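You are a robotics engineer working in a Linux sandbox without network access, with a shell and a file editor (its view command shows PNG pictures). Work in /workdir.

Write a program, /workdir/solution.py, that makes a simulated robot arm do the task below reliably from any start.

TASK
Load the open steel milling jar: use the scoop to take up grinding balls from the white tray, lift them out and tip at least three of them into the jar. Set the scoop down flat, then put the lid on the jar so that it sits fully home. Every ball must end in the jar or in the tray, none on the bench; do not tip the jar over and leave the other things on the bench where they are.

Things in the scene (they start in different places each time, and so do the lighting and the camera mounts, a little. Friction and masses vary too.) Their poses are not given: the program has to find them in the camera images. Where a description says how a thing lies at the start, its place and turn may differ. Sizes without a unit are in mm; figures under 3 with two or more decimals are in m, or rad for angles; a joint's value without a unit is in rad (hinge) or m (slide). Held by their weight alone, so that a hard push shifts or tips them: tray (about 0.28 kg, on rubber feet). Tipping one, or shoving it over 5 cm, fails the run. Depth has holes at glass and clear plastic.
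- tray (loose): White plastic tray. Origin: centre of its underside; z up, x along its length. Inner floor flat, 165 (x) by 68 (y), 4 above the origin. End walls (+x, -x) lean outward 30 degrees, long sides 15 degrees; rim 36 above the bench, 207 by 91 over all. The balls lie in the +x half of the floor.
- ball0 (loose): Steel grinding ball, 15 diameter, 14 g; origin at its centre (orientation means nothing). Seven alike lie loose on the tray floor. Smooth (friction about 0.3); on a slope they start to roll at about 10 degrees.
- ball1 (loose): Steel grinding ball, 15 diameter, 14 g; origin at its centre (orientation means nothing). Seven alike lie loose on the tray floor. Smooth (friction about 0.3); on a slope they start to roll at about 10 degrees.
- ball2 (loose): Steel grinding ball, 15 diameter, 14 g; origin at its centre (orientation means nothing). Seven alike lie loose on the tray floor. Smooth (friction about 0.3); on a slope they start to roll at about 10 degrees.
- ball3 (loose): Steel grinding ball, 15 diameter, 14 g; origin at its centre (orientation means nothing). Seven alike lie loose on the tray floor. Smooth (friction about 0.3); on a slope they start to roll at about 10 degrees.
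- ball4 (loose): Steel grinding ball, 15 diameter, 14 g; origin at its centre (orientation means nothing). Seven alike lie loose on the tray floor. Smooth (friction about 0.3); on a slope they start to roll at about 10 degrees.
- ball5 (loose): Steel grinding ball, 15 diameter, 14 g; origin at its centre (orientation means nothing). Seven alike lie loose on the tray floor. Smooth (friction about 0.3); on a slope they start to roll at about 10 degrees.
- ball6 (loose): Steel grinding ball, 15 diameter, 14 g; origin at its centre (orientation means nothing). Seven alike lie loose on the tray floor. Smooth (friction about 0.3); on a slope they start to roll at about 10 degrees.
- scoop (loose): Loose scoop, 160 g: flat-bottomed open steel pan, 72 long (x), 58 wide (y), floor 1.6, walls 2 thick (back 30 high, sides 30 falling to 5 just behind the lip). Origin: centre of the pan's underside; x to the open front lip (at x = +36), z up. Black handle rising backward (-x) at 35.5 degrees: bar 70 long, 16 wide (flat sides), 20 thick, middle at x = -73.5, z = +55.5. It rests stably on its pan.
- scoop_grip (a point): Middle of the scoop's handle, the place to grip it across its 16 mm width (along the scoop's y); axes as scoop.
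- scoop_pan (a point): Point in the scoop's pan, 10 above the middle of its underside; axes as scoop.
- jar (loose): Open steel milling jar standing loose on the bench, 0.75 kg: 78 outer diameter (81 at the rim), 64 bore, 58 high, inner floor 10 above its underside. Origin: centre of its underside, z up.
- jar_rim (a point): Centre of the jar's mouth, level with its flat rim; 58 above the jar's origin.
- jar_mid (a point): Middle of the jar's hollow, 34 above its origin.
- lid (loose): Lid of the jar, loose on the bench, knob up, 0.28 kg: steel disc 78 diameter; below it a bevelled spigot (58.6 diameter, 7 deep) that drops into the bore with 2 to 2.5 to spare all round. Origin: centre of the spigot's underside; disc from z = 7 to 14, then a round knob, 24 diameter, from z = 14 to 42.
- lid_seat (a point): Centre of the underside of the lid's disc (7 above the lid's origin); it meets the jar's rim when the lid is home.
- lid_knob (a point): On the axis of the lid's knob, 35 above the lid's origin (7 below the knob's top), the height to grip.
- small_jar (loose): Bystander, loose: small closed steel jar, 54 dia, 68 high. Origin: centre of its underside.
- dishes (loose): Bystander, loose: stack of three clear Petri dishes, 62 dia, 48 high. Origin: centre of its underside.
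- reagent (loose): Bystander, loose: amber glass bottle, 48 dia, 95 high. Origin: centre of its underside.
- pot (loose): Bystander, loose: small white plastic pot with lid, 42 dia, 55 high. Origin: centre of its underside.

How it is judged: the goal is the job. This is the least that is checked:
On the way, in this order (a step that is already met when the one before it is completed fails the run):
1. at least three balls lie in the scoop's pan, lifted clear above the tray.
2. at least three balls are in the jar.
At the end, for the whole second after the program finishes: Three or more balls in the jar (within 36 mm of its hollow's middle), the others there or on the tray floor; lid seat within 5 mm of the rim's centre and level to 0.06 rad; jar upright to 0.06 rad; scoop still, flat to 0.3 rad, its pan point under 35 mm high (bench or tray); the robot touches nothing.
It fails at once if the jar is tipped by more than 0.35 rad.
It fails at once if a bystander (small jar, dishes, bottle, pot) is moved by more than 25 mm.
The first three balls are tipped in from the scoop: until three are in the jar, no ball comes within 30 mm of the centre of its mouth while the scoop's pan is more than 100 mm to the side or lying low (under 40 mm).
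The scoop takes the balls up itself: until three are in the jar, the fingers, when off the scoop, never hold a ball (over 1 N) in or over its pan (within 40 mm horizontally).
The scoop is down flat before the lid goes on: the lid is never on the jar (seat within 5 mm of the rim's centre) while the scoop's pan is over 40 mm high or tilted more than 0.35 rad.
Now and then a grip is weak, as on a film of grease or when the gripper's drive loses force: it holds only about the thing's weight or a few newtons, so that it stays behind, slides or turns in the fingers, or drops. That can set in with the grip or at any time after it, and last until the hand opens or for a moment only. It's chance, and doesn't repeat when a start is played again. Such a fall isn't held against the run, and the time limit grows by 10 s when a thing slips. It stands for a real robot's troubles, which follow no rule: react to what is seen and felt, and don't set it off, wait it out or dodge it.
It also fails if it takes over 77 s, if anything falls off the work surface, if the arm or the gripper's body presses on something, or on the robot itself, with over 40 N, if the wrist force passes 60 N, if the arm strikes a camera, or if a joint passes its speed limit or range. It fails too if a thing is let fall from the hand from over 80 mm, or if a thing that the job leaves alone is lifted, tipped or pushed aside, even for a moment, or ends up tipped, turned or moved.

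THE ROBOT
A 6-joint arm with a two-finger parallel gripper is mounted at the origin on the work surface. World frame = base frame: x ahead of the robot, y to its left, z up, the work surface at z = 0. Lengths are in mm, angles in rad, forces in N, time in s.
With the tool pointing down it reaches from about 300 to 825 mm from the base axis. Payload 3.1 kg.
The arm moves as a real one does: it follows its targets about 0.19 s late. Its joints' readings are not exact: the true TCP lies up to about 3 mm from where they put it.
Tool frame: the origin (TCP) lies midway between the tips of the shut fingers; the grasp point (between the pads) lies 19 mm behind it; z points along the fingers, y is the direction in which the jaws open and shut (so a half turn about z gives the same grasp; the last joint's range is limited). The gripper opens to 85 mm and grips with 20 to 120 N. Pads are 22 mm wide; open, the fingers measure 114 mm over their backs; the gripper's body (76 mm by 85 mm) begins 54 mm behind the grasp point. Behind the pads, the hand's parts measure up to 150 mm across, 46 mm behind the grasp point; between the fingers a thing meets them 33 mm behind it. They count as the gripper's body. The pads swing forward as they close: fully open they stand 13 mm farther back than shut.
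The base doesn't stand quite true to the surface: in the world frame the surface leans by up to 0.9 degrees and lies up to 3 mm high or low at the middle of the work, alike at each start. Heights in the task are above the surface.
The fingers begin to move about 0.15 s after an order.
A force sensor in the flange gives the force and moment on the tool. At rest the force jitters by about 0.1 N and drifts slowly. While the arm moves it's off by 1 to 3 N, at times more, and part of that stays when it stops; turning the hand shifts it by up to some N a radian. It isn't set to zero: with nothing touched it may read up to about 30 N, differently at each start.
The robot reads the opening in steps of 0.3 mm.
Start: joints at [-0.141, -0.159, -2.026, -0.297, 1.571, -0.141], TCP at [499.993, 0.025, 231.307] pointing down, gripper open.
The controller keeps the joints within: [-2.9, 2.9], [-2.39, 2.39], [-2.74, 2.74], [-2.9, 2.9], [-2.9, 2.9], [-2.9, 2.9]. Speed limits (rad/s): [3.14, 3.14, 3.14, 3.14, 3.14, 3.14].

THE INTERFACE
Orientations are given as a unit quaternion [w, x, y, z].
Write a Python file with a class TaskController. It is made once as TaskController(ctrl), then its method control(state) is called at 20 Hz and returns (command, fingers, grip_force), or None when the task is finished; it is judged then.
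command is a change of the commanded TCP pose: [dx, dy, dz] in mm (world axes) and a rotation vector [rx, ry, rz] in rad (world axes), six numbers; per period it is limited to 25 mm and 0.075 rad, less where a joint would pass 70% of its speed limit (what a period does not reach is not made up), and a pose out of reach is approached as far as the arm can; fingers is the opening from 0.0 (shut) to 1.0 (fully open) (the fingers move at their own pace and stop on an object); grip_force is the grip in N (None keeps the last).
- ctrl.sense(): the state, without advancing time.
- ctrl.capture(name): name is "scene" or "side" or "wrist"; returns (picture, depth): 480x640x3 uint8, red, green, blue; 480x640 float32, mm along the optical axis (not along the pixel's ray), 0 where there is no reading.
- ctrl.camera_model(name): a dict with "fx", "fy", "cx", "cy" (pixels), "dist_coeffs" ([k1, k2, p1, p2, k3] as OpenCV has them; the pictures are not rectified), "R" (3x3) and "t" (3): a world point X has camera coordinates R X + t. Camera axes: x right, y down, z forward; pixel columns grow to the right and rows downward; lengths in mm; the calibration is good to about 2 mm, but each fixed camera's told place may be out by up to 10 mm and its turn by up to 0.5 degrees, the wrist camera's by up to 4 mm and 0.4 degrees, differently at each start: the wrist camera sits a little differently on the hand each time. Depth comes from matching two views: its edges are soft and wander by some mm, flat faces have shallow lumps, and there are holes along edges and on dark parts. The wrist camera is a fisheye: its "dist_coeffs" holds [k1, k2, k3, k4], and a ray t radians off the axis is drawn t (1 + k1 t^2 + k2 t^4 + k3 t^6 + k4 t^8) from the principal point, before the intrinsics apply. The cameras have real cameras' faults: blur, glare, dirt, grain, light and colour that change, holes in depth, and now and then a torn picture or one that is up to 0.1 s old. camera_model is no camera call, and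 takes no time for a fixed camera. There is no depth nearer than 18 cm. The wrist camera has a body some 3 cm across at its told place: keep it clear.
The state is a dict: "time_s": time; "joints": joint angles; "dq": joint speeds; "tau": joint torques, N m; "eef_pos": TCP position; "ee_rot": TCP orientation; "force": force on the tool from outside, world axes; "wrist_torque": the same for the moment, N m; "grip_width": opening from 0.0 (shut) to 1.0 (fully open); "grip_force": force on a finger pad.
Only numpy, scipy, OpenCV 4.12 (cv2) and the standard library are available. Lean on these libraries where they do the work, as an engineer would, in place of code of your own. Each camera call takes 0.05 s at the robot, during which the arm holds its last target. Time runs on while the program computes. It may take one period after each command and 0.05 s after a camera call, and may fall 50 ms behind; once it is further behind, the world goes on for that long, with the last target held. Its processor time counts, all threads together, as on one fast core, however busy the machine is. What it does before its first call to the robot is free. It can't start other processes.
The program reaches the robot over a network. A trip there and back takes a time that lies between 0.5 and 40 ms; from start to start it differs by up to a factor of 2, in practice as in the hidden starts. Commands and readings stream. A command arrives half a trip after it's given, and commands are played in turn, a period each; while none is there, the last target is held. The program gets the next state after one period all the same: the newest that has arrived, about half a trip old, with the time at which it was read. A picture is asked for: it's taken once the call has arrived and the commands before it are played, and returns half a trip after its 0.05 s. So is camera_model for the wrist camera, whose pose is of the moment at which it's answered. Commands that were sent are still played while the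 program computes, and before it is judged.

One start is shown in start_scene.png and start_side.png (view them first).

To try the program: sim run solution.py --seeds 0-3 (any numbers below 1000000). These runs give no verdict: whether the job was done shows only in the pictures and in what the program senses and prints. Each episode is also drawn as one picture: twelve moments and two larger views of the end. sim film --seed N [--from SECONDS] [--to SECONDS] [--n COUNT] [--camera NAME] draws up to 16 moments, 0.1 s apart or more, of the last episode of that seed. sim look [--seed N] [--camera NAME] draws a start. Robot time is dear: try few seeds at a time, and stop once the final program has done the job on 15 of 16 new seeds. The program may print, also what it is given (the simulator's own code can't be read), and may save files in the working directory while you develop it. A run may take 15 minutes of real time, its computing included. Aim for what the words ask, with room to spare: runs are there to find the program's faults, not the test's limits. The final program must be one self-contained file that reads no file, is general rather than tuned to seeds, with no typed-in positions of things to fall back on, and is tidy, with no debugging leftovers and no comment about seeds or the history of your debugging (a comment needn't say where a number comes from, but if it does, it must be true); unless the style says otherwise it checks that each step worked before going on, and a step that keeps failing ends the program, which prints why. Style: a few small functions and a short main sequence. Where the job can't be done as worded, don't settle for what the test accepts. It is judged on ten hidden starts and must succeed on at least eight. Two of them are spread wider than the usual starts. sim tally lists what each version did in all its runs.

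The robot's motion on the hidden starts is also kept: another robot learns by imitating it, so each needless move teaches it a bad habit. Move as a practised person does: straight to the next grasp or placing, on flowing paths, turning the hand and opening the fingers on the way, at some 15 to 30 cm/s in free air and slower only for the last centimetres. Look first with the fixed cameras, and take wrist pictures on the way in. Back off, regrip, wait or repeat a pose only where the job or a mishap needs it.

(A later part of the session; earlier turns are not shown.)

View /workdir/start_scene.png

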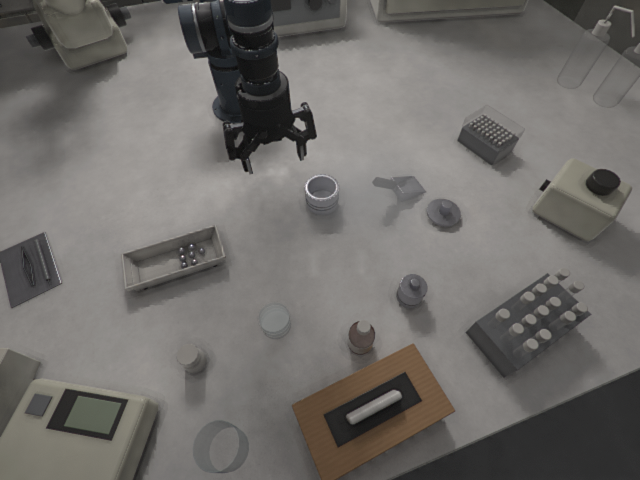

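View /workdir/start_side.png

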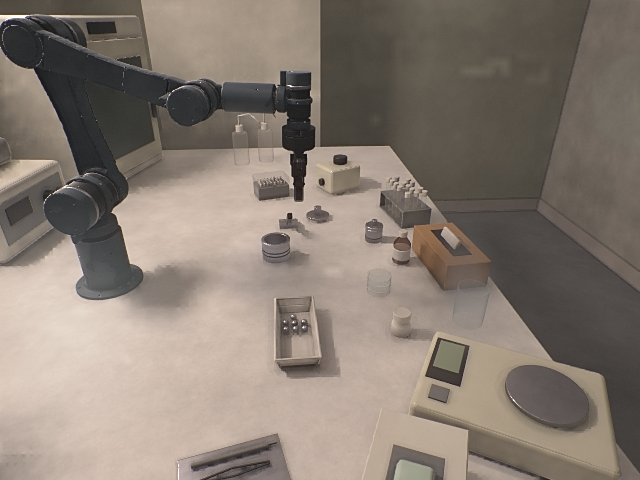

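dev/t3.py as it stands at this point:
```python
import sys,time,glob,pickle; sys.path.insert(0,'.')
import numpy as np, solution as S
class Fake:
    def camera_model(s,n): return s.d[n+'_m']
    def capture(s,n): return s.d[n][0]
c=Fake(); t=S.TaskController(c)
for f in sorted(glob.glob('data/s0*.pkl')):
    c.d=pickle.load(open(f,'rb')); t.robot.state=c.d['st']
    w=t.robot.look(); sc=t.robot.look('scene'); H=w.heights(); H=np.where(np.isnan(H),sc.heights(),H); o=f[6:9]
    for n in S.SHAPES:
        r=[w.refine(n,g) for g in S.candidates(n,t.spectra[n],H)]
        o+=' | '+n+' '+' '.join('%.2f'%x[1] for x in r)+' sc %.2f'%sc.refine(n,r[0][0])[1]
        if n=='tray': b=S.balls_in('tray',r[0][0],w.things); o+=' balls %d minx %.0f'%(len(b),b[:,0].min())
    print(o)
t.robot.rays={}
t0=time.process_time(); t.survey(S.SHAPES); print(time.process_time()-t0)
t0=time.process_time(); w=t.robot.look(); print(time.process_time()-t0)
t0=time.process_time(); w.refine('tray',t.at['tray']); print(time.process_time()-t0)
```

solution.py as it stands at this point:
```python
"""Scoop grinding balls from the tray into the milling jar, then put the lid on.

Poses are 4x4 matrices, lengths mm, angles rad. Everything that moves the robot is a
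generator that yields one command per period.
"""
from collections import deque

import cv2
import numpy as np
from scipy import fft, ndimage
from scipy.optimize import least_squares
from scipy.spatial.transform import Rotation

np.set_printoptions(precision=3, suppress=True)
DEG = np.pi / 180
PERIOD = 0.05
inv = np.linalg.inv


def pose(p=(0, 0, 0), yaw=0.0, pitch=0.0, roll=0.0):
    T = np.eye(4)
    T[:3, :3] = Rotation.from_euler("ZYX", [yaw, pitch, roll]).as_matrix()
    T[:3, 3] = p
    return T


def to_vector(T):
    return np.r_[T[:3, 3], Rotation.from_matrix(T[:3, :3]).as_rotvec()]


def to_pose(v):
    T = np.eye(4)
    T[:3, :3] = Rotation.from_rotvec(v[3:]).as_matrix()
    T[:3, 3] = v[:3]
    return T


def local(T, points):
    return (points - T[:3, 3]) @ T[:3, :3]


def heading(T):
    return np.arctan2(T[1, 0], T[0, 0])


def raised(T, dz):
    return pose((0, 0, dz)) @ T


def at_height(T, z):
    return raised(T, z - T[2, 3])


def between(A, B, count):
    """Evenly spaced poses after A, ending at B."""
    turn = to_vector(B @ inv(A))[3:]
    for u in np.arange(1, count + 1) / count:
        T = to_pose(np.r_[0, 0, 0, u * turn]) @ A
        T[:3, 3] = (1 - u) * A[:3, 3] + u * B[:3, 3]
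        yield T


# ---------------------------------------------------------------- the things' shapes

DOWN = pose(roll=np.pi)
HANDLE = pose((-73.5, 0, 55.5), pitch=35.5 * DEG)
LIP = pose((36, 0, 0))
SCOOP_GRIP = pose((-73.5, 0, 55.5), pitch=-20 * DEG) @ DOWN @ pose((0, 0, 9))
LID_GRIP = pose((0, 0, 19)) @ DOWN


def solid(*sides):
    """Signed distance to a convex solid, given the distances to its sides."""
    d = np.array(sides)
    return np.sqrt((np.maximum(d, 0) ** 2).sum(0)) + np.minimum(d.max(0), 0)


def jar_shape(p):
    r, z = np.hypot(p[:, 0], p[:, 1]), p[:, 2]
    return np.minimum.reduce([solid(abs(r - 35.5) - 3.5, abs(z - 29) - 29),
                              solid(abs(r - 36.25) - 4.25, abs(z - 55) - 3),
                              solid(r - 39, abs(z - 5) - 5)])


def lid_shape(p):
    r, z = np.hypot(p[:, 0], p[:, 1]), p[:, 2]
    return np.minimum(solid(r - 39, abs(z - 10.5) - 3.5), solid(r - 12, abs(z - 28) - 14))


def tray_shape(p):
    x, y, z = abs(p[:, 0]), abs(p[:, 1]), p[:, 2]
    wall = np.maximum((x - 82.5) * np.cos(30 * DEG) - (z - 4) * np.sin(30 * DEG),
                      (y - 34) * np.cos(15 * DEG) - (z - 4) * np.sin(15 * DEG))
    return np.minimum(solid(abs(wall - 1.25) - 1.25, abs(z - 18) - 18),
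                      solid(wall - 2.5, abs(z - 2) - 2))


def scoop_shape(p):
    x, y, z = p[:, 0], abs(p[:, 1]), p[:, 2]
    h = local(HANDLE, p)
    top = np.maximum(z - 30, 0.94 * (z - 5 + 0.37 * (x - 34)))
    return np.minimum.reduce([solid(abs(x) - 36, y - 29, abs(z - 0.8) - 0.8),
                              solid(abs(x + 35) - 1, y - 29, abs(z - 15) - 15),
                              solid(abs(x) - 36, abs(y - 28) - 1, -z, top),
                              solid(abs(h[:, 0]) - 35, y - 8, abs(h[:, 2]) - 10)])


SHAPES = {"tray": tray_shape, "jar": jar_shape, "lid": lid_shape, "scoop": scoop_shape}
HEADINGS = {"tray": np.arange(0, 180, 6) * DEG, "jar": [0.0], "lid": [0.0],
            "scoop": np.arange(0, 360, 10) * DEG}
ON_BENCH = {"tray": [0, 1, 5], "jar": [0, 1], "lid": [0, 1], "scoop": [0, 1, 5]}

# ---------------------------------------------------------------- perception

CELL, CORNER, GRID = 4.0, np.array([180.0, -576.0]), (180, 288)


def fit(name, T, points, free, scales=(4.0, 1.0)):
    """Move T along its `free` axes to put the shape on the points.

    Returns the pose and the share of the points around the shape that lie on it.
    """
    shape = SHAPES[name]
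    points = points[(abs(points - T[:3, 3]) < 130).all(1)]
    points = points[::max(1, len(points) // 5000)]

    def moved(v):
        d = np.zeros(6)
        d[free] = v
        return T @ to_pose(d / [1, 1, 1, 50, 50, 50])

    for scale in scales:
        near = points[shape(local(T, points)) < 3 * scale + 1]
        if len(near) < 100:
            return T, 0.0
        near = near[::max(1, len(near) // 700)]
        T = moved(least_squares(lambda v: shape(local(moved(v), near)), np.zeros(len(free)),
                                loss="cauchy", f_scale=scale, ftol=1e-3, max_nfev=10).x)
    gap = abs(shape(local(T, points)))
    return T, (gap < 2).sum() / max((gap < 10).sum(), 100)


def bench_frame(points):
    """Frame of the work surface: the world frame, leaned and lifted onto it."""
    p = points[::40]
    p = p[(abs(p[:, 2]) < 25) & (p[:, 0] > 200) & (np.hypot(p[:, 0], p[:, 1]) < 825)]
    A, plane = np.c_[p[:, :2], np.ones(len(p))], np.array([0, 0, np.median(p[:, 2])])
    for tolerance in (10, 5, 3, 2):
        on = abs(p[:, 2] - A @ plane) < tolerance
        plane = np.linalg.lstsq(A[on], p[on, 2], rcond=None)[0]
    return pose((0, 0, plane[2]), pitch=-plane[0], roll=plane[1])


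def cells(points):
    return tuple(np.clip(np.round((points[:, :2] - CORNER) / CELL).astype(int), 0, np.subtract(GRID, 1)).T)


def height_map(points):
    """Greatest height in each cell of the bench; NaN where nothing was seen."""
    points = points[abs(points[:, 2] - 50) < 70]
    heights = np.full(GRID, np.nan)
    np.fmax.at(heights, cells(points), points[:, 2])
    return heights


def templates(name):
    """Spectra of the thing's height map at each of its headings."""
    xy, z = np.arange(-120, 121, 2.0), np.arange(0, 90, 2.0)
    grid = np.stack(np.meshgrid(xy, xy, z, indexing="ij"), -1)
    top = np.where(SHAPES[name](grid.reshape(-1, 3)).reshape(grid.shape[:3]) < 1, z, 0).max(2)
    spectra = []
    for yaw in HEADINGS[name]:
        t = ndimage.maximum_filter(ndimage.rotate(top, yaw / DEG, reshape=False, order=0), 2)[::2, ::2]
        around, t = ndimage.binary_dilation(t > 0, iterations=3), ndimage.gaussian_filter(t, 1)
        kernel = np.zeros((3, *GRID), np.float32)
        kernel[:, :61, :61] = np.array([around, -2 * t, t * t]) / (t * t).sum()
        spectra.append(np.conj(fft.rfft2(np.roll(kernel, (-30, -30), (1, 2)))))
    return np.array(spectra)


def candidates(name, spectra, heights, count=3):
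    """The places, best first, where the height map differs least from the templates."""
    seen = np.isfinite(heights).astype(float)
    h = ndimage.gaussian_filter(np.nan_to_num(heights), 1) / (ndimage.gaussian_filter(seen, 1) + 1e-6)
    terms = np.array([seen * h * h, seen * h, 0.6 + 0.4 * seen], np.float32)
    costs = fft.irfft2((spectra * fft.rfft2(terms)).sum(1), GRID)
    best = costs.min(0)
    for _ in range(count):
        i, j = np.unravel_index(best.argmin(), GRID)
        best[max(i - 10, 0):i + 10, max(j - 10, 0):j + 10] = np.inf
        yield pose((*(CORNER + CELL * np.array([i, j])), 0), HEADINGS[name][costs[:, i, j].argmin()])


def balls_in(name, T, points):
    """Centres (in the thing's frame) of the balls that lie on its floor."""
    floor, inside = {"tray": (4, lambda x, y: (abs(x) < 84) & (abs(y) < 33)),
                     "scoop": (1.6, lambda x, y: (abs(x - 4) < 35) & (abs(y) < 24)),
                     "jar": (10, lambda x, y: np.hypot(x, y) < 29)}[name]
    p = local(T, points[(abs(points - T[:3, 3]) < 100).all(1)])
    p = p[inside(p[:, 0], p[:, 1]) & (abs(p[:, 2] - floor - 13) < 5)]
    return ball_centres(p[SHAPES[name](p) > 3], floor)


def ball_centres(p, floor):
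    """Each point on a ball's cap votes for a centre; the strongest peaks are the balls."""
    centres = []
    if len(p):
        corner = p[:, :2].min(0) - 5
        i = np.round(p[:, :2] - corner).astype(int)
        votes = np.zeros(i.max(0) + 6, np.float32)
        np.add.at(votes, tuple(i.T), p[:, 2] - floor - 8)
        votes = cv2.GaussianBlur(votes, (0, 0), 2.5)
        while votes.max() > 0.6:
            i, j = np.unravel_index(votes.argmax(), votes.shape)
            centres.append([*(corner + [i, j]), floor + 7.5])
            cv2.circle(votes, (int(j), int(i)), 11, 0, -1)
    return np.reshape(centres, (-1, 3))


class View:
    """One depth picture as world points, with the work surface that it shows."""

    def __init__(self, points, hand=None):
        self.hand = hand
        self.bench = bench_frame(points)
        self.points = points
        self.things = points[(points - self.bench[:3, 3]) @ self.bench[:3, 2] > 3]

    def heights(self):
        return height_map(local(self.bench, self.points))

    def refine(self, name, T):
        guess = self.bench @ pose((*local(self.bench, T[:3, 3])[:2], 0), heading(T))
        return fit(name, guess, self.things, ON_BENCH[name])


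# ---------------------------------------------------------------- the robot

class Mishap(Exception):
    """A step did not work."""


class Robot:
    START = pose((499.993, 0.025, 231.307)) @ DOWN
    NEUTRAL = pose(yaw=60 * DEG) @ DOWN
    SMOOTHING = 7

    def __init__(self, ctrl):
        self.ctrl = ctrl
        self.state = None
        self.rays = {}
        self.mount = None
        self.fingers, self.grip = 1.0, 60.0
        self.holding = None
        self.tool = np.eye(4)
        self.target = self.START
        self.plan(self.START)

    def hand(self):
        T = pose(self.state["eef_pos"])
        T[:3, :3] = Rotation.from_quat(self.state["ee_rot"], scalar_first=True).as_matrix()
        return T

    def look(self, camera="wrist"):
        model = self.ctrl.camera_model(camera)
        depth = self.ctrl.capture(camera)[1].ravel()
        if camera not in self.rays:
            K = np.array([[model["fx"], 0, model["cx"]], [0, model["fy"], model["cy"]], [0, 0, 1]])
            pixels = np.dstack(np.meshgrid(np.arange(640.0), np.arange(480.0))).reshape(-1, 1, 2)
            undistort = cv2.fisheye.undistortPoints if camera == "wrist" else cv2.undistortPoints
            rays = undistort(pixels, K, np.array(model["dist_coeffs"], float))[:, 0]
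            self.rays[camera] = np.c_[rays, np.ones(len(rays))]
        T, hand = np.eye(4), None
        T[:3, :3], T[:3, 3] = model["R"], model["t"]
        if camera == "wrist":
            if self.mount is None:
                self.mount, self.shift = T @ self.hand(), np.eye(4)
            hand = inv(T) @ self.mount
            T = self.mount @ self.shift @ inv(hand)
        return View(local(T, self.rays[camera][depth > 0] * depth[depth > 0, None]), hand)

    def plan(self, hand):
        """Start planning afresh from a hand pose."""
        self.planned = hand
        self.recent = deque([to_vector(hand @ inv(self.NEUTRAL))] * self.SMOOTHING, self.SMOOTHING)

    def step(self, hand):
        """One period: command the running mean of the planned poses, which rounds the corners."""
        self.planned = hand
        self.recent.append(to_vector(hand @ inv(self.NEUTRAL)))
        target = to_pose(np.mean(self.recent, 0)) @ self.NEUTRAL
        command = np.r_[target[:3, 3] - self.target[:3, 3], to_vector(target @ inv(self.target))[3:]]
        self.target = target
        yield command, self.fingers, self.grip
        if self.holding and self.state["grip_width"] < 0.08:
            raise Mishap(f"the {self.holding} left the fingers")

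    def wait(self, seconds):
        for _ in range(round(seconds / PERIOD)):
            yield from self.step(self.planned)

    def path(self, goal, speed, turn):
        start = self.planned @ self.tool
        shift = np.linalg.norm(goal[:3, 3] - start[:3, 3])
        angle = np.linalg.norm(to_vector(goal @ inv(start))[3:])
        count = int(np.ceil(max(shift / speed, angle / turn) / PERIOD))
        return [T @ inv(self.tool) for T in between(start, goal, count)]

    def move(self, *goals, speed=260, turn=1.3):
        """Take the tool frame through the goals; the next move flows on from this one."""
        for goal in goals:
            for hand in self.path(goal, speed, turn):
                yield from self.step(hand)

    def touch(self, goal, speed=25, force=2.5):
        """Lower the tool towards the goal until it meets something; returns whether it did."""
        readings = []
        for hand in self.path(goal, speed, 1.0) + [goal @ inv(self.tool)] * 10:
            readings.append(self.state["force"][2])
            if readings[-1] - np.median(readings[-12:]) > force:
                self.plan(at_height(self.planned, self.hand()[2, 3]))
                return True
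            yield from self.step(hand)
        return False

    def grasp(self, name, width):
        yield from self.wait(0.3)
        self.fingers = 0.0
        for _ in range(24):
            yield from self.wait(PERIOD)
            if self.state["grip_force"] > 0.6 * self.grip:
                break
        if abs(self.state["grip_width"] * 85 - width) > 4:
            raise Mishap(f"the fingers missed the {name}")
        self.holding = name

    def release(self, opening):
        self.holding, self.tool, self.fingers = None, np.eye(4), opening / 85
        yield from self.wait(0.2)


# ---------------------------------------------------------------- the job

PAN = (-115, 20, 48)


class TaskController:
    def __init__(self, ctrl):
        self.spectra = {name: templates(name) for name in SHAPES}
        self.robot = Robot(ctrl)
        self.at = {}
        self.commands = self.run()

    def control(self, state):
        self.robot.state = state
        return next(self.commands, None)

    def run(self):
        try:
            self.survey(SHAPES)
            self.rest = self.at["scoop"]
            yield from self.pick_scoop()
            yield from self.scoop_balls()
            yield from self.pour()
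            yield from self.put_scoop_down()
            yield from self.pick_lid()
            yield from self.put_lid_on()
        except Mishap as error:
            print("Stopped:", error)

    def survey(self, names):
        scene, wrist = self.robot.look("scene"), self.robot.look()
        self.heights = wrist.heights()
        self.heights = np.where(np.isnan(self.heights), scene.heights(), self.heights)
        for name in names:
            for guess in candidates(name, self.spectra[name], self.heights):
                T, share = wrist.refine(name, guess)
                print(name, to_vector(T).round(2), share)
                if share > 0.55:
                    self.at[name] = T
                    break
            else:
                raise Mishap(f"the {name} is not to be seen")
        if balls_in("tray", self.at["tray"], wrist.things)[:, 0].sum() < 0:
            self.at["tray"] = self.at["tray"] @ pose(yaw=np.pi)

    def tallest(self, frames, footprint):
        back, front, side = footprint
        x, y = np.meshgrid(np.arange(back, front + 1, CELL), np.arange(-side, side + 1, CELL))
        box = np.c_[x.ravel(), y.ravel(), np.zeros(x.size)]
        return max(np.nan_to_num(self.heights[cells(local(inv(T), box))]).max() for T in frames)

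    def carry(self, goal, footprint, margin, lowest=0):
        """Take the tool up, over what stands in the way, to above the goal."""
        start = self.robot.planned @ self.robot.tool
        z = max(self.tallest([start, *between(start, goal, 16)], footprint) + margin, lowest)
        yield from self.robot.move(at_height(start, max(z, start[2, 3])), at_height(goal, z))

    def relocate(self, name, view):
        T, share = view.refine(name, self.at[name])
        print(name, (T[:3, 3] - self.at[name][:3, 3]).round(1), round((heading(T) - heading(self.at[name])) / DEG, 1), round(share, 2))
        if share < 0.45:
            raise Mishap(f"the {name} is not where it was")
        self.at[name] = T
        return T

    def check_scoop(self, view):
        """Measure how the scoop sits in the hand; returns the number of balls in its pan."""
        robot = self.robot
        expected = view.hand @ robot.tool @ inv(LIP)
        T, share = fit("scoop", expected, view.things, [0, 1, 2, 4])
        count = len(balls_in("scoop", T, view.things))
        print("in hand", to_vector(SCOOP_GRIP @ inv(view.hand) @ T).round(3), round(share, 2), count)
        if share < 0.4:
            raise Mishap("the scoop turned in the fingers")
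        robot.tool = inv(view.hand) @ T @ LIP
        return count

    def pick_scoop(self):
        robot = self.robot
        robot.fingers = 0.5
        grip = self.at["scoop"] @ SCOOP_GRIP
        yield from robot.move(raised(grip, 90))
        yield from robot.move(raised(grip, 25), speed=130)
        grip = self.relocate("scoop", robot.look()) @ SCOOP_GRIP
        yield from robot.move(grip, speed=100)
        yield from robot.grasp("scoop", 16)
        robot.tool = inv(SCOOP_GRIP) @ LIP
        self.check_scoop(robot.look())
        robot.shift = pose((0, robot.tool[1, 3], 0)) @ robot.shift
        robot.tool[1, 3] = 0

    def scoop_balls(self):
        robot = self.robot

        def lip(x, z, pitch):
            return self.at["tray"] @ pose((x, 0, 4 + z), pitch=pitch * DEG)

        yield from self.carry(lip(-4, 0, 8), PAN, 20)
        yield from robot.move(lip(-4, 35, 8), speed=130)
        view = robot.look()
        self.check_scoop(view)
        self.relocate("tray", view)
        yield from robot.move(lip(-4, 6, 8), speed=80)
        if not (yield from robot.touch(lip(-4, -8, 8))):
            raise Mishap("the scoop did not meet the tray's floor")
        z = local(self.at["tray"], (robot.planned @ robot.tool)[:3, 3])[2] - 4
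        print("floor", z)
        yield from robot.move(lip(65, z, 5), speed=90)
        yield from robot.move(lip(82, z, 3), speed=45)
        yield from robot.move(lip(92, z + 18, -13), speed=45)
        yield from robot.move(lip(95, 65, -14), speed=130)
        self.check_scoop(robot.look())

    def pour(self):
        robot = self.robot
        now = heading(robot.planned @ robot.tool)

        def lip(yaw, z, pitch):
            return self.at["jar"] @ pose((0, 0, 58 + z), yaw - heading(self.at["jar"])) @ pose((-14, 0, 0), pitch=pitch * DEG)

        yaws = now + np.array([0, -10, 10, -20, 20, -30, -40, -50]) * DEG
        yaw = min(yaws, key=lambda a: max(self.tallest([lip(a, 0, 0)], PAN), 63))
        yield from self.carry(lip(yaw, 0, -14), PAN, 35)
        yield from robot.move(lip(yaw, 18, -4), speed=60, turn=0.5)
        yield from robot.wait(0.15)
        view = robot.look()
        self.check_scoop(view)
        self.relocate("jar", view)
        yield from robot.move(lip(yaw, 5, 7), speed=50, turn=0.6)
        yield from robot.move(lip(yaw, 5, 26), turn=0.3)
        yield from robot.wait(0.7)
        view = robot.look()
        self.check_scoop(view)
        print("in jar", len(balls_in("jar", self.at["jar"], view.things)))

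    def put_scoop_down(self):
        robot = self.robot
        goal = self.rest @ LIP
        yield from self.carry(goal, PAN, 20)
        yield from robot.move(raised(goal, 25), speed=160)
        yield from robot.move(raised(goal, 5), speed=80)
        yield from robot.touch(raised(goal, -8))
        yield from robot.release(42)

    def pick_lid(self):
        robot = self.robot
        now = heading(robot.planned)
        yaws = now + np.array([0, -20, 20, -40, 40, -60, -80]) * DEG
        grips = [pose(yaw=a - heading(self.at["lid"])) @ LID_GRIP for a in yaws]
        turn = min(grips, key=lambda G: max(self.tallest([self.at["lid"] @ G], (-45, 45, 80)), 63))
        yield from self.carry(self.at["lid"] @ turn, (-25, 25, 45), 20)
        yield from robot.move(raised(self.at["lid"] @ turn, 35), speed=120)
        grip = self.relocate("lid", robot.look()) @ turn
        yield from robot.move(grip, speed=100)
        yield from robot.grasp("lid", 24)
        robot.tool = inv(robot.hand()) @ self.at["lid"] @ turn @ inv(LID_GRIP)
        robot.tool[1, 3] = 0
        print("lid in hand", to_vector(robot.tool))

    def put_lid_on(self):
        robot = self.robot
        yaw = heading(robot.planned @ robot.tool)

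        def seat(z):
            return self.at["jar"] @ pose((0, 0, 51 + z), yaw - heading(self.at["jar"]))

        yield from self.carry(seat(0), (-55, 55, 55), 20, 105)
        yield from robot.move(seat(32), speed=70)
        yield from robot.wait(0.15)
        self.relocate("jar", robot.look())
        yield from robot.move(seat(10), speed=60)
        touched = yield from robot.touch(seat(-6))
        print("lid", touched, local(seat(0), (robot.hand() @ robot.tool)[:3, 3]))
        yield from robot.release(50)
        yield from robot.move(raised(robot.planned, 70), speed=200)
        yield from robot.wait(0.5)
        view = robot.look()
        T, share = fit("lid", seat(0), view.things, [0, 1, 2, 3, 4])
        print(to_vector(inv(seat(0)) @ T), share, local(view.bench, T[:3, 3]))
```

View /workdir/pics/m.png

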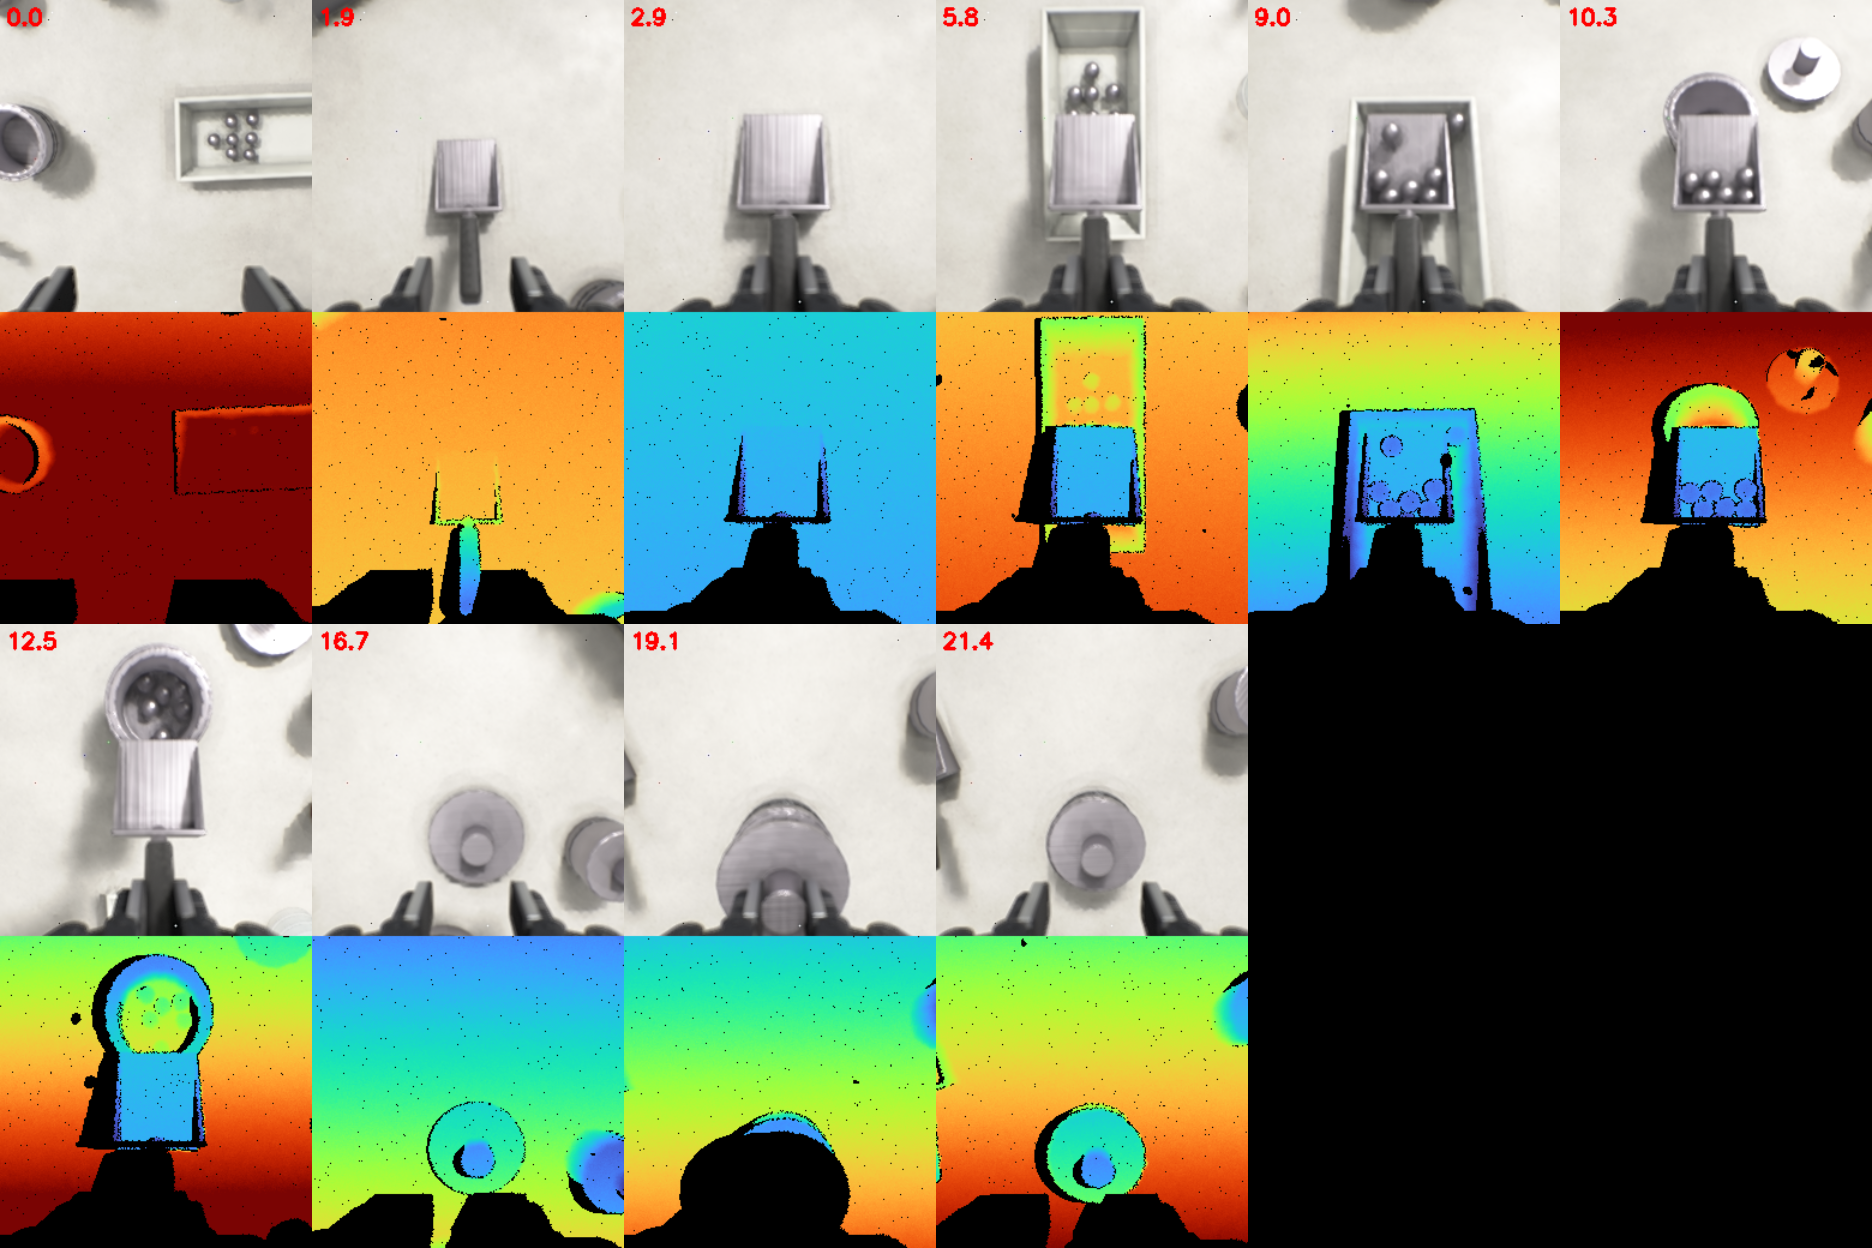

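```bash
cd /workdir; python3 - <<'E'
s=open('solution.py').read()
head=s[:s.index('def balls_in(')]
tail='''def ball_centres(points, floor, allowed):
    """Centres of the ball-high domes on a floor, among the places that `allowed` accepts."""
    if len(points) < 20:
        return np.zeros((0, 3))
    corner = points[:, :2].min(0)
    index = np.round(points[:, :2] - corner).astype(int)
    sums = np.zeros((*(index.max(0) + 1), 2), np.float32)
    np.add.at(sums, tuple(index.T), np.c_[points[:, 2] - floor, np.ones(len(points))])
    sums = cv2.GaussianBlur(sums, (0, 0), 2.0)
    height = sums[..., 0] / (sums[..., 1] + 0.01)
    peaks = np.argwhere((height > 10) & (height == ndimage.maximum_filter(height, 7)))
    centres = []
    for peak in sorted(peaks, key=lambda p: -height[tuple(p)]):
        centre = np.r_[corner + peak, floor + 7.5]
        if allowed(centre) and all(np.linalg.norm(centre - other) > 10 for other in centres):
            centres.append(centre)
    return np.reshape(centres, (-1, 3))


class View:
    """One depth picture as world points, with the work surface that it shows."""

    def __init__(self, points, hand):
        self.points, self.hand = points, hand
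        self.bench = bench_frame(points)
        self.above = (points - self.bench[:3, 3]) @ self.bench[:3, 2]
        self.things = points[self.above > 3]

    def heights(self):
        return height_map(np.c_[self.points[:, :2], self.above])

    def standing(self, name, T):
        """Fit a thing that stands on the bench near T."""
        guess = self.bench @ pose((*local(self.bench, T[:3, 3])[:2], 0), heading(T))
        return fit(name, guess, self.things, ON_BENCH[name])

    def lying(self, name, T):
        """Fit a thing that may be raised or tilted."""
        return fit(name, T, self.things, ON_BENCH[name] + [2, 3, 4], (10.0, 4.0, 1.0))

    def balls(self, name, T):
        """Centres, in the thing's own frame, of the balls that lie in it."""
        floor = FLOORS[name]
        p = local(T, around(T, self.things, 110))
        p = p[(abs(p[:, 2] - floor - 9) < 12) & INSIDE[name](p[:, 0], p[:, 1], 4)]
        p = p[(p[:, 2] < floor + 3) | (SHAPES[name](p) > 2)]
        return ball_centres(p, floor, lambda c: INSIDE[name](c[0], c[1], 0))

    def strays(self, bare, things):
        """Centres of balls that lie where the bench was `bare`, clear of the given things."""
        p = self.points[abs(self.above - 13) < 4]
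        p = p[bare[cells(p)]]
        for name, T in things.items():
            q = local(T, p)
            p = p[(SHAPES[name](q) > 4) & ~INSIDE[name](q[:, 0], q[:, 1], 5)]
        flagged = np.zeros(GRID, int)
        np.add.at(flagged, cells(p), 1)
        flagged = ndimage.uniform_filter(flagged * 9.0, 3) >= 10
        if not flagged.any():
            return np.zeros((0, 3))
        near = ndimage.maximum_filter(flagged, 9)[cells(self.points)]
        p = local(self.bench, self.points[near])

        def is_ball(centre):
            r = np.linalg.norm(p[:, :2] - centre[:2], axis=1)
            cap, skirt = p[r < 4, 2], p[abs(r - 12) < 2, 2]
            return (flagged[cells(centre[None])][0] and len(cap) > 4 and len(skirt) > 4
                    and np.mean(abs(cap - 13.5) < 3) > 0.7 and np.mean(skirt < 6) > 0.3)

        return local(inv(self.bench), ball_centres(p[p[:, 2] < 20], 0, is_ball))


# ---------------------------------------------------------------- the robot

class Mishap(Exception):
    """A step did not work."""


class Robot:
    """Cameras, fingers and smooth motion of `tool`, a frame fixed to the hand."""

    START = pose((499.993, 0.025, 231.307)) @ DOWN
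    NEUTRAL = pose(yaw=60 * DEG) @ DOWN

    def __init__(self, ctrl):
        self.ctrl, self.state = ctrl, None
        self.rays, self.mount, self.mount_error = {}, None, np.eye(4)
        self.opening, self.grip = 85.0, 60.0
        self.holding, self.tool = None, np.eye(4)
        self.forces = deque(maxlen=16)
        self.target = self.START
        self.replan(self.START)

    def hand(self):
        T = pose(self.state["eef_pos"])
        T[:3, :3] = Rotation.from_quat(self.state["ee_rot"], scalar_first=True).as_matrix()
        return T

    def width(self):
        return 85 * self.state["grip_width"]

    def ahead(self):
        """Where the path planned so far leaves the tool."""
        return self.planned @ self.tool

    def look(self, camera="wrist"):
        model = self.ctrl.camera_model(camera)
        depth = self.ctrl.capture(camera)[1].ravel()
        if camera not in self.rays:
            self.rays[camera] = pixel_rays(model, fisheye=camera == "wrist")
        T, hand = pose(model["t"]), None
        T[:3, :3] = model["R"]
        if camera == "wrist":
            if self.mount is None:
                self.mount = T @ self.hand()
            hand = inv(T) @ self.mount
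            T = self.mount @ self.mount_error @ inv(hand)
        seen = depth > 0
        return View(local(T, self.rays[camera][seen] * depth[seen, None]), hand)

    def replan(self, hand):
        """Drop what is left of the path and go on from this hand pose."""
        self.planned = hand
        self.recent = deque([to_vector(hand @ inv(self.NEUTRAL))] * 7, maxlen=7)

    def step(self, hand):
        """One period: command the running mean of the planned poses, which rounds the corners."""
        self.planned = hand
        self.recent.append(to_vector(hand @ inv(self.NEUTRAL)))
        wanted = to_pose(np.mean(self.recent, 0)) @ self.NEUTRAL
        shift, turn = wanted[:3, 3] - self.target[:3, 3], to_vector(wanted @ inv(self.target))[3:]
        command = np.r_[shift, turn] / max(1, np.linalg.norm(shift) / 20, np.linalg.norm(turn) / 0.072)
        self.target = to_pose(np.r_[self.target[:3, 3] + command[:3], command[3:]]) @ turn_of(self.target)
        self.forces.append(self.state["force"])
        yield command, self.opening / 85, self.grip
        if self.holding and self.width() < 7:
            lost, self.holding = self.holding, None
            raise Mishap(f"the {lost} slipped out of the fingers")

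    def jolt(self):
        """The force on the tool, less what it has been lately."""
        return self.state["force"] - np.median(self.forces, 0)

    def wait(self, seconds):
        for _ in range(round(seconds / PERIOD)):
            yield from self.step(self.planned)

    def path(self, goal, speed, turn):
        start = self.ahead()
        shift = np.linalg.norm(goal[:3, 3] - start[:3, 3])
        angle = np.linalg.norm(to_vector(goal @ inv(start))[3:])
        count = int(np.ceil(max(shift / speed, angle / turn) / PERIOD))
        return [T @ inv(self.tool) for T in between(start, goal, count)]

    def move(self, *goals, speed=260, turn=1.3, limit=9):
        """Take the tool through the goals; the next move flows on from this one."""
        for goal in goals:
            for hand in self.path(goal, speed, turn):
                yield from self.step(hand)
                jolt = self.jolt()
                if max(np.hypot(*jolt[:2]), jolt[2]) > limit:
                    raise Mishap("the hand ran into something")

    def touch(self, goal, speed=25, force=2.5):
        """Lower the tool towards the goal until it meets something; tells whether it did."""
        for hand in self.path(goal, speed, 1.0) + [goal @ inv(self.tool)] * 8:
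            yield from self.step(hand)
            if self.jolt()[2] > force:
                self.replan(at_height(self.planned, self.hand()[2, 3] + 0.8))
                return True
        return False

    def grasp(self, name, width, force):
        yield from self.wait(0.25)
        self.opening, self.grip = 0.0, force
        for _ in range(14):
            yield from self.wait(PERIOD)
            if self.state["grip_force"] > 0.6 * force:
                break
        if abs(self.width() - width) > 6:
            raise Mishap(f"the fingers missed the {name}")
        self.holding = name

    def release(self, opening):
        self.holding, self.tool, self.opening = None, np.eye(4), opening
        yield from self.wait(0.15)


# ---------------------------------------------------------------- the job

# Footprints (back, front, half width) about the tool frame, with a margin.
PAN, SCOOP, DISC = (-115, 20, 48), (-160, 28, 56), (-56, 56, 56)
FINGERS, KNUCKLES = (-24, 24, 48), (-44, 44, 80)


class TaskController:
    def __init__(self, ctrl):
        self.robot = Robot(ctrl)
        self.spectra = {name: templates(name) for name in SHAPES}
        self.at, self.heights, self.bare = {}, None, None
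        self.tray_balls, self.in_pan, self.in_jar = [], 0, 0
        self.scoop_down, self.spilt = True, False
        self.commands = self.run()

    def control(self, state):
        self.robot.state = state
        return next(self.commands, None)

    def run(self):
        """Do what is left of the job; after a mishap, take stock and go on from there."""
        for attempt in range(6):
            try:
                if attempt:
                    yield from self.recover()
                else:
                    self.survey()
                if self.in_jar < 3 or not self.scoop_down:
                    yield from self.pick_scoop()
                    yield from self.load_jar()
                    yield from self.put_scoop_down()
                yield from self.gather_strays()
                yield from self.pick_lid()
                yield from self.put_lid_on()
                print(f"Done: {self.in_jar} balls seen in the jar, lid home.")
                return
            except Mishap as mishap:
                print(f"At {self.robot.state['time_s']:.1f} s {mishap}.")
        print("Stopped: the job keeps failing.")

    # ---- looking

    def survey(self):
        """Find every thing, and map how high the bench is built up."""
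        scene, wrist = self.robot.look("scene"), self.robot.look()
        heights = wrist.heights()
        heights = np.where(np.isnan(heights), scene.heights(), heights)
        for name in SHAPES:
            self.at[name] = self.find(name, heights, wrist, scene)
        glass = ndimage.binary_opening(np.isnan(heights), np.ones((4, 4)))
        self.heights = ndimage.median_filter(np.where(glass, 50, np.nan_to_num(heights)), 3)
        self.tray_balls = wrist.balls("tray", self.at["tray"])
        if self.bare is None:
            self.bare = self.heights < 8
            for name, footprint in (("scoop", SCOOP), ("lid", DISC), ("jar", DISC), ("tray", (-115, 115, 56))):
                self.bare[under(self.at[name], footprint)] = True
        return wrist

    def find(self, name, heights, wrist, scene):
        guesses = list(candidates(name, self.spectra[name], heights))
        for method, least in ((wrist.standing, 0.7), (wrist.lying, 0.65), (scene.standing, 0.48)):
            for guess in guesses:
                T, share = method(name, guess)
                if share > least:
                    return T
        raise Mishap(f"the {name} was not to be seen")

    def relocate(self, name):
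        """Measure a thing again from close by; a late picture shows the bench too high or low."""
        for _ in range(3):
            view = self.robot.look()
            T, share = view.standing(name, self.at[name])
            print("  ", name, (T[:3, 3] - self.at[name][:3, 3]).round(1), round((heading(T) - heading(self.at[name])) / DEG, 1), round(share, 2))
            if share > 0.6 and abs(T[2, 3] - self.at[name][2, 3]) < 5:
                break
        if share < 0.6:
            raise Mishap(f"the {name} was not where it had been")
        self.at[name] = T
        return view

    def check_pan(self, view):
        """Make sure that the scoop sits in the fingers as before, and count its balls."""
        T = view.hand @ self.robot.tool @ inv(LIP)
        p = local(T, around(T, view.things, 60))
        floor = p[(abs(p[:, 0]) < 34) & (abs(p[:, 1]) < 24) & (abs(p[:, 2] - 1.6) < 3)]
        balls = view.balls("scoop", T)
        print("   pan", len(floor), np.median(floor[:, 2]).round(1) if len(floor) else 0, len(balls))
        if len(floor) < 500:
            raise Mishap("the scoop turned in the fingers")
        self.in_pan = len(balls)

    def tallest(self, frames, footprint):
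        return max(self.heights[under(T, footprint)].max() for T in frames)

    def carry(self, goal, footprint, margin, lowest=0):
        """Take the tool up, and over what stands in the way, to above the goal."""
        start = self.robot.ahead()
        z = max(self.tallest([start, *between(start, goal, 16)], footprint) + margin, lowest)
        yield from self.robot.move(at_height(start, max(z, start[2, 3])), at_height(goal, z))

    # ---- the scoop

    def pick_scoop(self):
        robot = self.robot
        robot.opening, self.scoop_down = 42, False
        grip = self.at["scoop"] @ SCOOP_GRIP
        yield from self.carry(grip, FINGERS, 20, grip[2, 3] + 90)
        yield from robot.move(raised(grip, 25), speed=130)
        self.relocate("scoop")
        yield from robot.move(self.at["scoop"] @ SCOOP_GRIP, speed=100)
        yield from robot.grasp("scoop", 16, 70)
        robot.tool = inv(SCOOP_GRIP) @ LIP
        self.heights[under(self.at["scoop"], (-116, 44, 36))] = 0
        yield from robot.move(raised(robot.ahead(), 70), speed=200)
        view = robot.look()
        T, share = fit("scoop", view.hand @ inv(SCOOP_GRIP), view.things, [0, 1, 2, 4])
        offset = to_vector(SCOOP_GRIP @ inv(view.hand) @ T)
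        print("   in hand", offset.round(3), round(share, 2))
        if share < 0.6 or abs(offset[4]) > 0.1 or np.linalg.norm(offset[:3]) > 10:
            raise Mishap("the scoop did not come up with the hand")
        # The fingers centre the handle, so a sideways offset is the camera's own.
        robot.tool = inv(view.hand) @ T @ LIP
        robot.mount_error[1, 3] += robot.tool[1, 3]
        robot.tool[1, 3] = 0

    def load_jar(self):
        for _ in range(4):
            if self.in_pan + self.in_jar < 3:
                yield from self.scoop_balls()
            if self.in_pan and self.in_pan + self.in_jar >= 3:
                yield from self.pour()
            if self.in_jar >= 3:
                return
        raise Mishap("the scoop kept taking up too few balls")

    def scoop_balls(self):
        """Land the lip behind the balls, run it under them at the end wall, tilt back and lift."""
        robot = self.robot

        def lip(x, z, pitch):
            return self.at["tray"] @ pose((x, 0, 4.5 + z), pitch=pitch * DEG)

        x, pitch = -4, 6
        yield from self.carry(lip(x, 0, pitch), PAN, 20, 95)
        yield from robot.move(lip(x, 35, pitch), speed=130)
        self.check_pan(self.relocate("tray"))
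        yield from robot.move(lip(x, 7, pitch), speed=80)
        if not (yield from robot.touch(lip(x, -7, pitch), force=2)):
            raise Mishap("the scoop did not meet the tray's floor")
        z = local(lip(x, 0, 0), robot.ahead()[:3, 3])[2]
        print("   floor", z)
        if z > 6:
            raise Mishap("the scoop came down on something")
        self.in_pan = None
        yield from robot.move(lip(66, z, 6), speed=90, limit=20)
        yield from robot.move(lip(82, z, 5), lip(89, z + 13, -3), speed=45, limit=20)
        yield from robot.move(lip(90, 30, -14), speed=60, turn=0.6, limit=20)
        yield from robot.move(lip(90, 80, -14), speed=130, limit=20)
        self.check_pan(robot.look())

    def pour(self):
        robot = self.robot

        def lip(yaw, z, pitch):
            mouth = self.at["jar"] @ pose((0, 0, 58 + z), yaw - heading(self.at["jar"]))
            return mouth @ pose((-14, 0, 0), pitch=pitch * DEG)

        yaws = heading(robot.ahead()) + np.array([0, -10, 10, -20, 20, -30, -40, -50]) * DEG
        yaw = min(yaws, key=lambda a: max(self.tallest([lip(a, 0, 0)], PAN), 63))
        yield from self.carry(lip(yaw, 0, -14), PAN, 35)
        yield from robot.move(lip(yaw, 16, 0), speed=60, turn=0.5)
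        self.check_pan(self.relocate("jar"))
        yield from robot.move(lip(yaw, 7, 7), speed=50, turn=0.6)
        for pitch in (26, 40):
            yield from robot.move(lip(yaw, 6, pitch), turn=0.3)
            yield from robot.wait(0.6)
            view = self.relocate("jar")
            self.check_pan(view)
            if not self.in_pan:
                break
        self.in_jar = len(view.balls("jar", self.at["jar"]))
        self.spilt |= len(view.strays(self.bare, self.at)) > 0
        print("   in jar", self.in_jar, self.spilt, self.at["jar"][:3, 3])
        if self.in_pan:
            raise Mishap("balls stayed in the scoop")

    def free_place(self):
        """The lip's pose on clear bench, on the shortest way from here to the lid."""
        now, jar, lid = self.robot.ahead(), self.at["jar"], self.at["lid"]
        taken = self.heights > 10
        for T in between(lid, jar, 12):
            taken[under(T, (-24, 24, 24))] = True
        places = [jar @ pose((x, y, 0), heading(now) - heading(jar))
                  for x in range(-300, 301, 20) for y in range(-300, 301, 20)]
        places.sort(key=lambda T: 2 * distance(T, now) + distance(T, lid))
        for T in places:
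            reach = np.hypot(*(T @ inv(self.robot.tool))[:2, 3])
            if 400 < reach < 700 and not taken[under(T, SCOOP)].any():
                return T
        raise Mishap("there was no free place for the scoop")

    def put_scoop_down(self):
        robot = self.robot
        goal = self.free_place()
        yield from self.carry(goal, PAN, 20, 70)
        yield from robot.move(raised(goal, 25), speed=150)
        self.check_pan(robot.look())
        yield from robot.move(raised(goal, 5), speed=80)
        if not (yield from robot.touch(raised(goal, -8))):
            raise Mishap("the scoop did not meet the bench")
        self.at["scoop"], self.scoop_down = goal @ inv(LIP), True
        self.heights[under(self.at["scoop"], (-112, -40, 12))] = 85
        yield from robot.release(42)

    # ---- the lid

    def pick_lid(self):
        robot = self.robot
        robot.opening = 44

        def grip(yaw):
            return self.at["lid"] @ pose(yaw=yaw - heading(self.at["lid"])) @ LID_GRIP

        yaws = heading(robot.ahead()) + np.array([0, -20, 20, -40, 40, -60, -80]) * DEG
        yaw = min(yaws, key=lambda a: max(self.tallest([grip(a)], KNUCKLES), 70))
        yield from self.carry(grip(yaw), FINGERS, 20, grip(yaw)[2, 3] + 80)
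        yield from robot.move(raised(grip(yaw), 28), speed=100)
        self.relocate("lid")
        yield from robot.move(grip(yaw), speed=90)
        yield from robot.grasp("lid", 22, 40)
        robot.tool = inv(robot.hand()) @ grip(yaw) @ inv(LID_GRIP)
        robot.tool[1, 3] = 0

    def put_lid_on(self):
        robot = self.robot
        yaw = heading(robot.ahead())

        def seat(z):
            return self.at["jar"] @ pose((0, 0, 51 + z), yaw - heading(self.at["jar"]))

        yield from self.carry(seat(0), DISC, 20, 105)
        yield from robot.move(seat(30), speed=50)
        self.relocate("jar")
        yield from robot.move(seat(10), speed=60)
        touched = yield from robot.touch(seat(-6))
        print("   lid", touched, local(seat(0), (robot.hand() @ robot.tool)[:3, 3]), robot.jolt())
        yield from robot.release(46)
        yield from robot.move(raised(robot.ahead(), 70), speed=200)
        yield from robot.wait(0.35)
        view = robot.look()
        lid, share = view.lying("lid", seat(0))
        height, tilt = local(view.bench, lid[:3, 3])[2], np.arccos(lid[:3, 2] @ view.bench[:3, 2])
        print("   end", local(seat(0), lid[:3, 3]), height, tilt, share, view.standing("jar", self.at["jar"])[0][:3, 3] - self.at["jar"][:3, 3])
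        if share < 0.6 or abs(height - 51) > 2.5 or tilt > 0.04:
            raise Mishap("the lid was not home")

    def gather_strays(self):
        yield from ()

    def recover(self):
        yield from ()
        raise Mishap("-")
'''
head=head.replace('''def heading(T):''','''def turn_of(T):
    return pose(-T[:3, 3]) @ T


def distance(A, B):
    return np.hypot(*(A[:2, 3] - B[:2, 3]))


def around(T, points, reach):
    return points[(abs(points - T[:3, 3]) < reach).all(1)]


def heading(T):''')
head=head.replace("points = points[(abs(points - T[:3, 3]) < 130).all(1)]","points = around(T, points, 130)")
head=head.replace('''
# ---------------------------------------------------------------- perception''','''FLOORS = {"tray": 4.5, "jar": 10.0, "scoop": 1.6}
# Where a ball's centre can be inside a thing, widened by m.
INSIDE = {"tray": lambda x, y, m: (abs(x) < 81 + m) & (abs(y) < 30 + m),
          "jar": lambda x, y, m: np.hypot(x, y) < 26.5 + m,
          "lid": lambda x, y, m: np.hypot(x, y) < 35 + m,
          "scoop": lambda x, y, m: (abs(x - 3) < 33 + m) & (abs(y) < 22 + m)}

# ---------------------------------------------------------------- perception''')
head=head.replace('''def bench_frame(''','''def pixel_rays(model, fisheye):
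    K = np.array([[model["fx"], 0, model["cx"]], [0, model["fy"], model["cy"]], [0, 0, 1]])
    pixels = np.dstack(np.meshgrid(np.arange(640.0), np.arange(480.0))).reshape(-1, 1, 2)
    undistort = cv2.fisheye.undistortPoints if fisheye else cv2.undistortPoints
    rays = undistort(pixels, K, np.array(model["dist_coeffs"], float))[:, 0]
    return np.c_[rays, np.ones(len(rays))]


def bench_frame(''')
head=head.replace('''def height_map(''','''def under(T, footprint):
    """The map's cells under a rectangle (back, front, half width) placed at T."""
    back, front, side = footprint
    x, y = np.mgrid[back:front + 1:CELL / 2, -side:side + 1:CELL / 2].reshape(2, -1)
    cos, sin = np.cos(heading(T)), np.sin(heading(T))
    return cells(T[:2, 3] + np.c_[cos * x - sin * y, sin * x + cos * y])


def height_map(''').replace('around, t = ndimage','region, t = ndimage').replace('[around, -2','[region, -2')
open('solution.py','w').write(head+tail)
E
cat > dev/t4.py <<'E'
import sys,time,glob,pickle; sys.path.insert(0,'.')
import numpy as np, solution as S
class Fake:
    def camera_model(s,n): return s.d[n+'_m']
    def capture(s,n): return s.d[n][0]
c=Fake(); t=S.TaskController(c)
for f in sorted(glob.glob('data/s0*.pkl')):
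    c.d=pickle.load(open(f,'rb')); t.robot.state=c.d['st']; t.bare=None
    w=t.survey(); t0=time.process_time(); st=w.strays(t.bare,t.at); t1=time.process_time()
    t.robot.tool=S.inv(S.SCOOP_GRIP)@S.LIP; t.robot.planned=t.at['jar']@S.pose((0,0,60),1.57,.4)@S.inv(t.robot.tool)
    p=t.free_place(); t2=time.process_time()
    print(f[6:9],len(t.tray_balls),len(w.balls('jar',t.at['jar'])),len(w.balls('scoop',t.at['scoop'])),st,'%.3f %.3f'%(t1-t0,t2-t1),p[:2,3]-t.at['jar'][:2,3])
log,pics,at=pickle.load(open('data/L3.pkl','rb'))
c.d=pickle.load(open('data/s003.pkl','rb')); t.bare=None; t.robot.state=c.d['st']; t.survey(); t.robot.mount_error[1,3]=1.8
for st,n,r,m in pics[2:]:
    c.d={n:[r],n+'_m':m}; t0=time.process_time(); v=t.robot.look(); t1=time.process_time(); s=v.strays(t.bare,t.at); t2=time.process_time()
    try: t.check_pan(v)
    except S.Mishap as e: print(e)
    print(st['time_s'],s,len(v.balls('jar',t.at['jar'])),len(v.balls('tray',t.at['tray'])),t1-t0,t2-t1)
E
OMP_NUM_THREADS=1 OPENBLAS_NUM_THREADS=1 python3 dev/t4.py
```

```text
000 7 0 1 [] 0.024 0.061 [-140.   20.]
001 7 0 0 [] 0.039 0.037 [-100.  -20.]
002 7 0 0 [] 0.043 0.043 [-20.003 -79.995]
003 7 0 0 [[-211.607 -954.361   15.367]] 0.018 0.049 [-120.   20.]
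004 7 1 0 [[-216.286 -966.937    9.409]] 0.020 0.034 [100. -20.]
005 7 0 0 [] 0.016 0.044 [-199.997   59.998]
006 7 1 0 [] 0.016 0.040 [100.     79.999]
007 7 0 0 [[-231.019 -939.881   17.774]] 0.028 0.055 [99.999 59.998]
008 7 0 0 [] 0.026 0.055 [100.   0.]
009 7 0 0 [] 0.051 0.057 [-119.997    0.   ]
010 7 0 0 [[-210.461 -963.756    9.922]] 0.076 0.042 [-119.999   20.   ]
011 7 2 0 [] 0.027 0.085 [180.003 119.989]
012 7 1 0 [[-220.352 -948.496   15.004]] 0.025 0.059 [-40.001 -79.999]
013 7 0 0 [] 0.054 0.079 [-60.005 -79.995]
014 7 0 0 [[-239.96  -932.914   12.266]] 0.025 0.065 [-119.997   59.999]
015 7 0 1 [] 0.018 0.034 [-120.      59.999]
016 7 0 1 [] 0.036 0.045 [-119.999   59.997]
017 7 0 1 [] 0.038 0.038 [100.002  59.996]
018 7 0 0 [] 0.036 0.039 [-120.     -19.999]
019 7 0 0 [[-251.349 -914.274   12.07 ]] 0.024 0.041 [-119.994   39.999]
020 7 0 0 [[-214.78  -949.035   18.389]] 0.024 0.060 [-40.    -79.999]
021 7 1 0 [] 0.019 0.034 [100.004  99.993]
022 7 0 0 [] 0.018 0.038 [-119.998    0.   ]
023 7 0 0 [] 0.018 0.038 [-100.     -39.998]
024 7 0 0 [] 0.026 0.042 [100.     39.999]
025 7 0 0 [] 0.018 0.038 [-119.998    0.   ]
026 7 0 1 [[-265.158 -876.468   14.816]
 [-251.158 -928.467   15.091]] 0.020 0.048 [ 40.    -79.999]
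027 7 0 0 [] 0.019 0.047 [160.004  99.993]
028 7 0 1 [] 0.021 0.053 [-219.988   39.998]
029 7 1 0 [[-229.444 -934.862   14.235]] 0.022 0.060 [-20.002 -79.999]
030 7 0 0 [] 0.020 0.040 [99.999 80.   ]
031 7 0 1 [] 0.016 0.030 [-100.    0.]
   pan 0 0 0
the scoop turned in the fingers
1.85 [] 1 0 0.017852955000000392 0.021896295999999538
   pan 134 3.6 0
the scoop turned in the fingers
2.8583 [] 0 0 0.0248737289999994 0.02057403100000066
   pan 3886 1.9 0
5.7583 [] 0 7 0.0179759930000003 0.0183588359999991
   pan 2390 1.9 6
8.9583 [] 1 7 0.017759287000000512 0.037338537000000116
   pan 2510 1.3 5
10.2583 [] 1 0 0.020421604999999232 0.015924763000001008
   pan 3824 1.0 0
12.4583 [] 6 0 0.02229181500000088 0.026985962999999558
   pan 28 1.7 0
the scoop turned in the fingers
16.6667 [] 0 0 0.017152193999999454 0.024986425999999895
   pan 32 3.1 0
the scoop turned in the fingers
19.0667 [] 0 0 0.017509609000001092 0.03352058599999985
   pan 0 0 0
the scoop turned in the fingers
21.3667 [] 0 0 0.018320038000000594 0.020430083999999127
```

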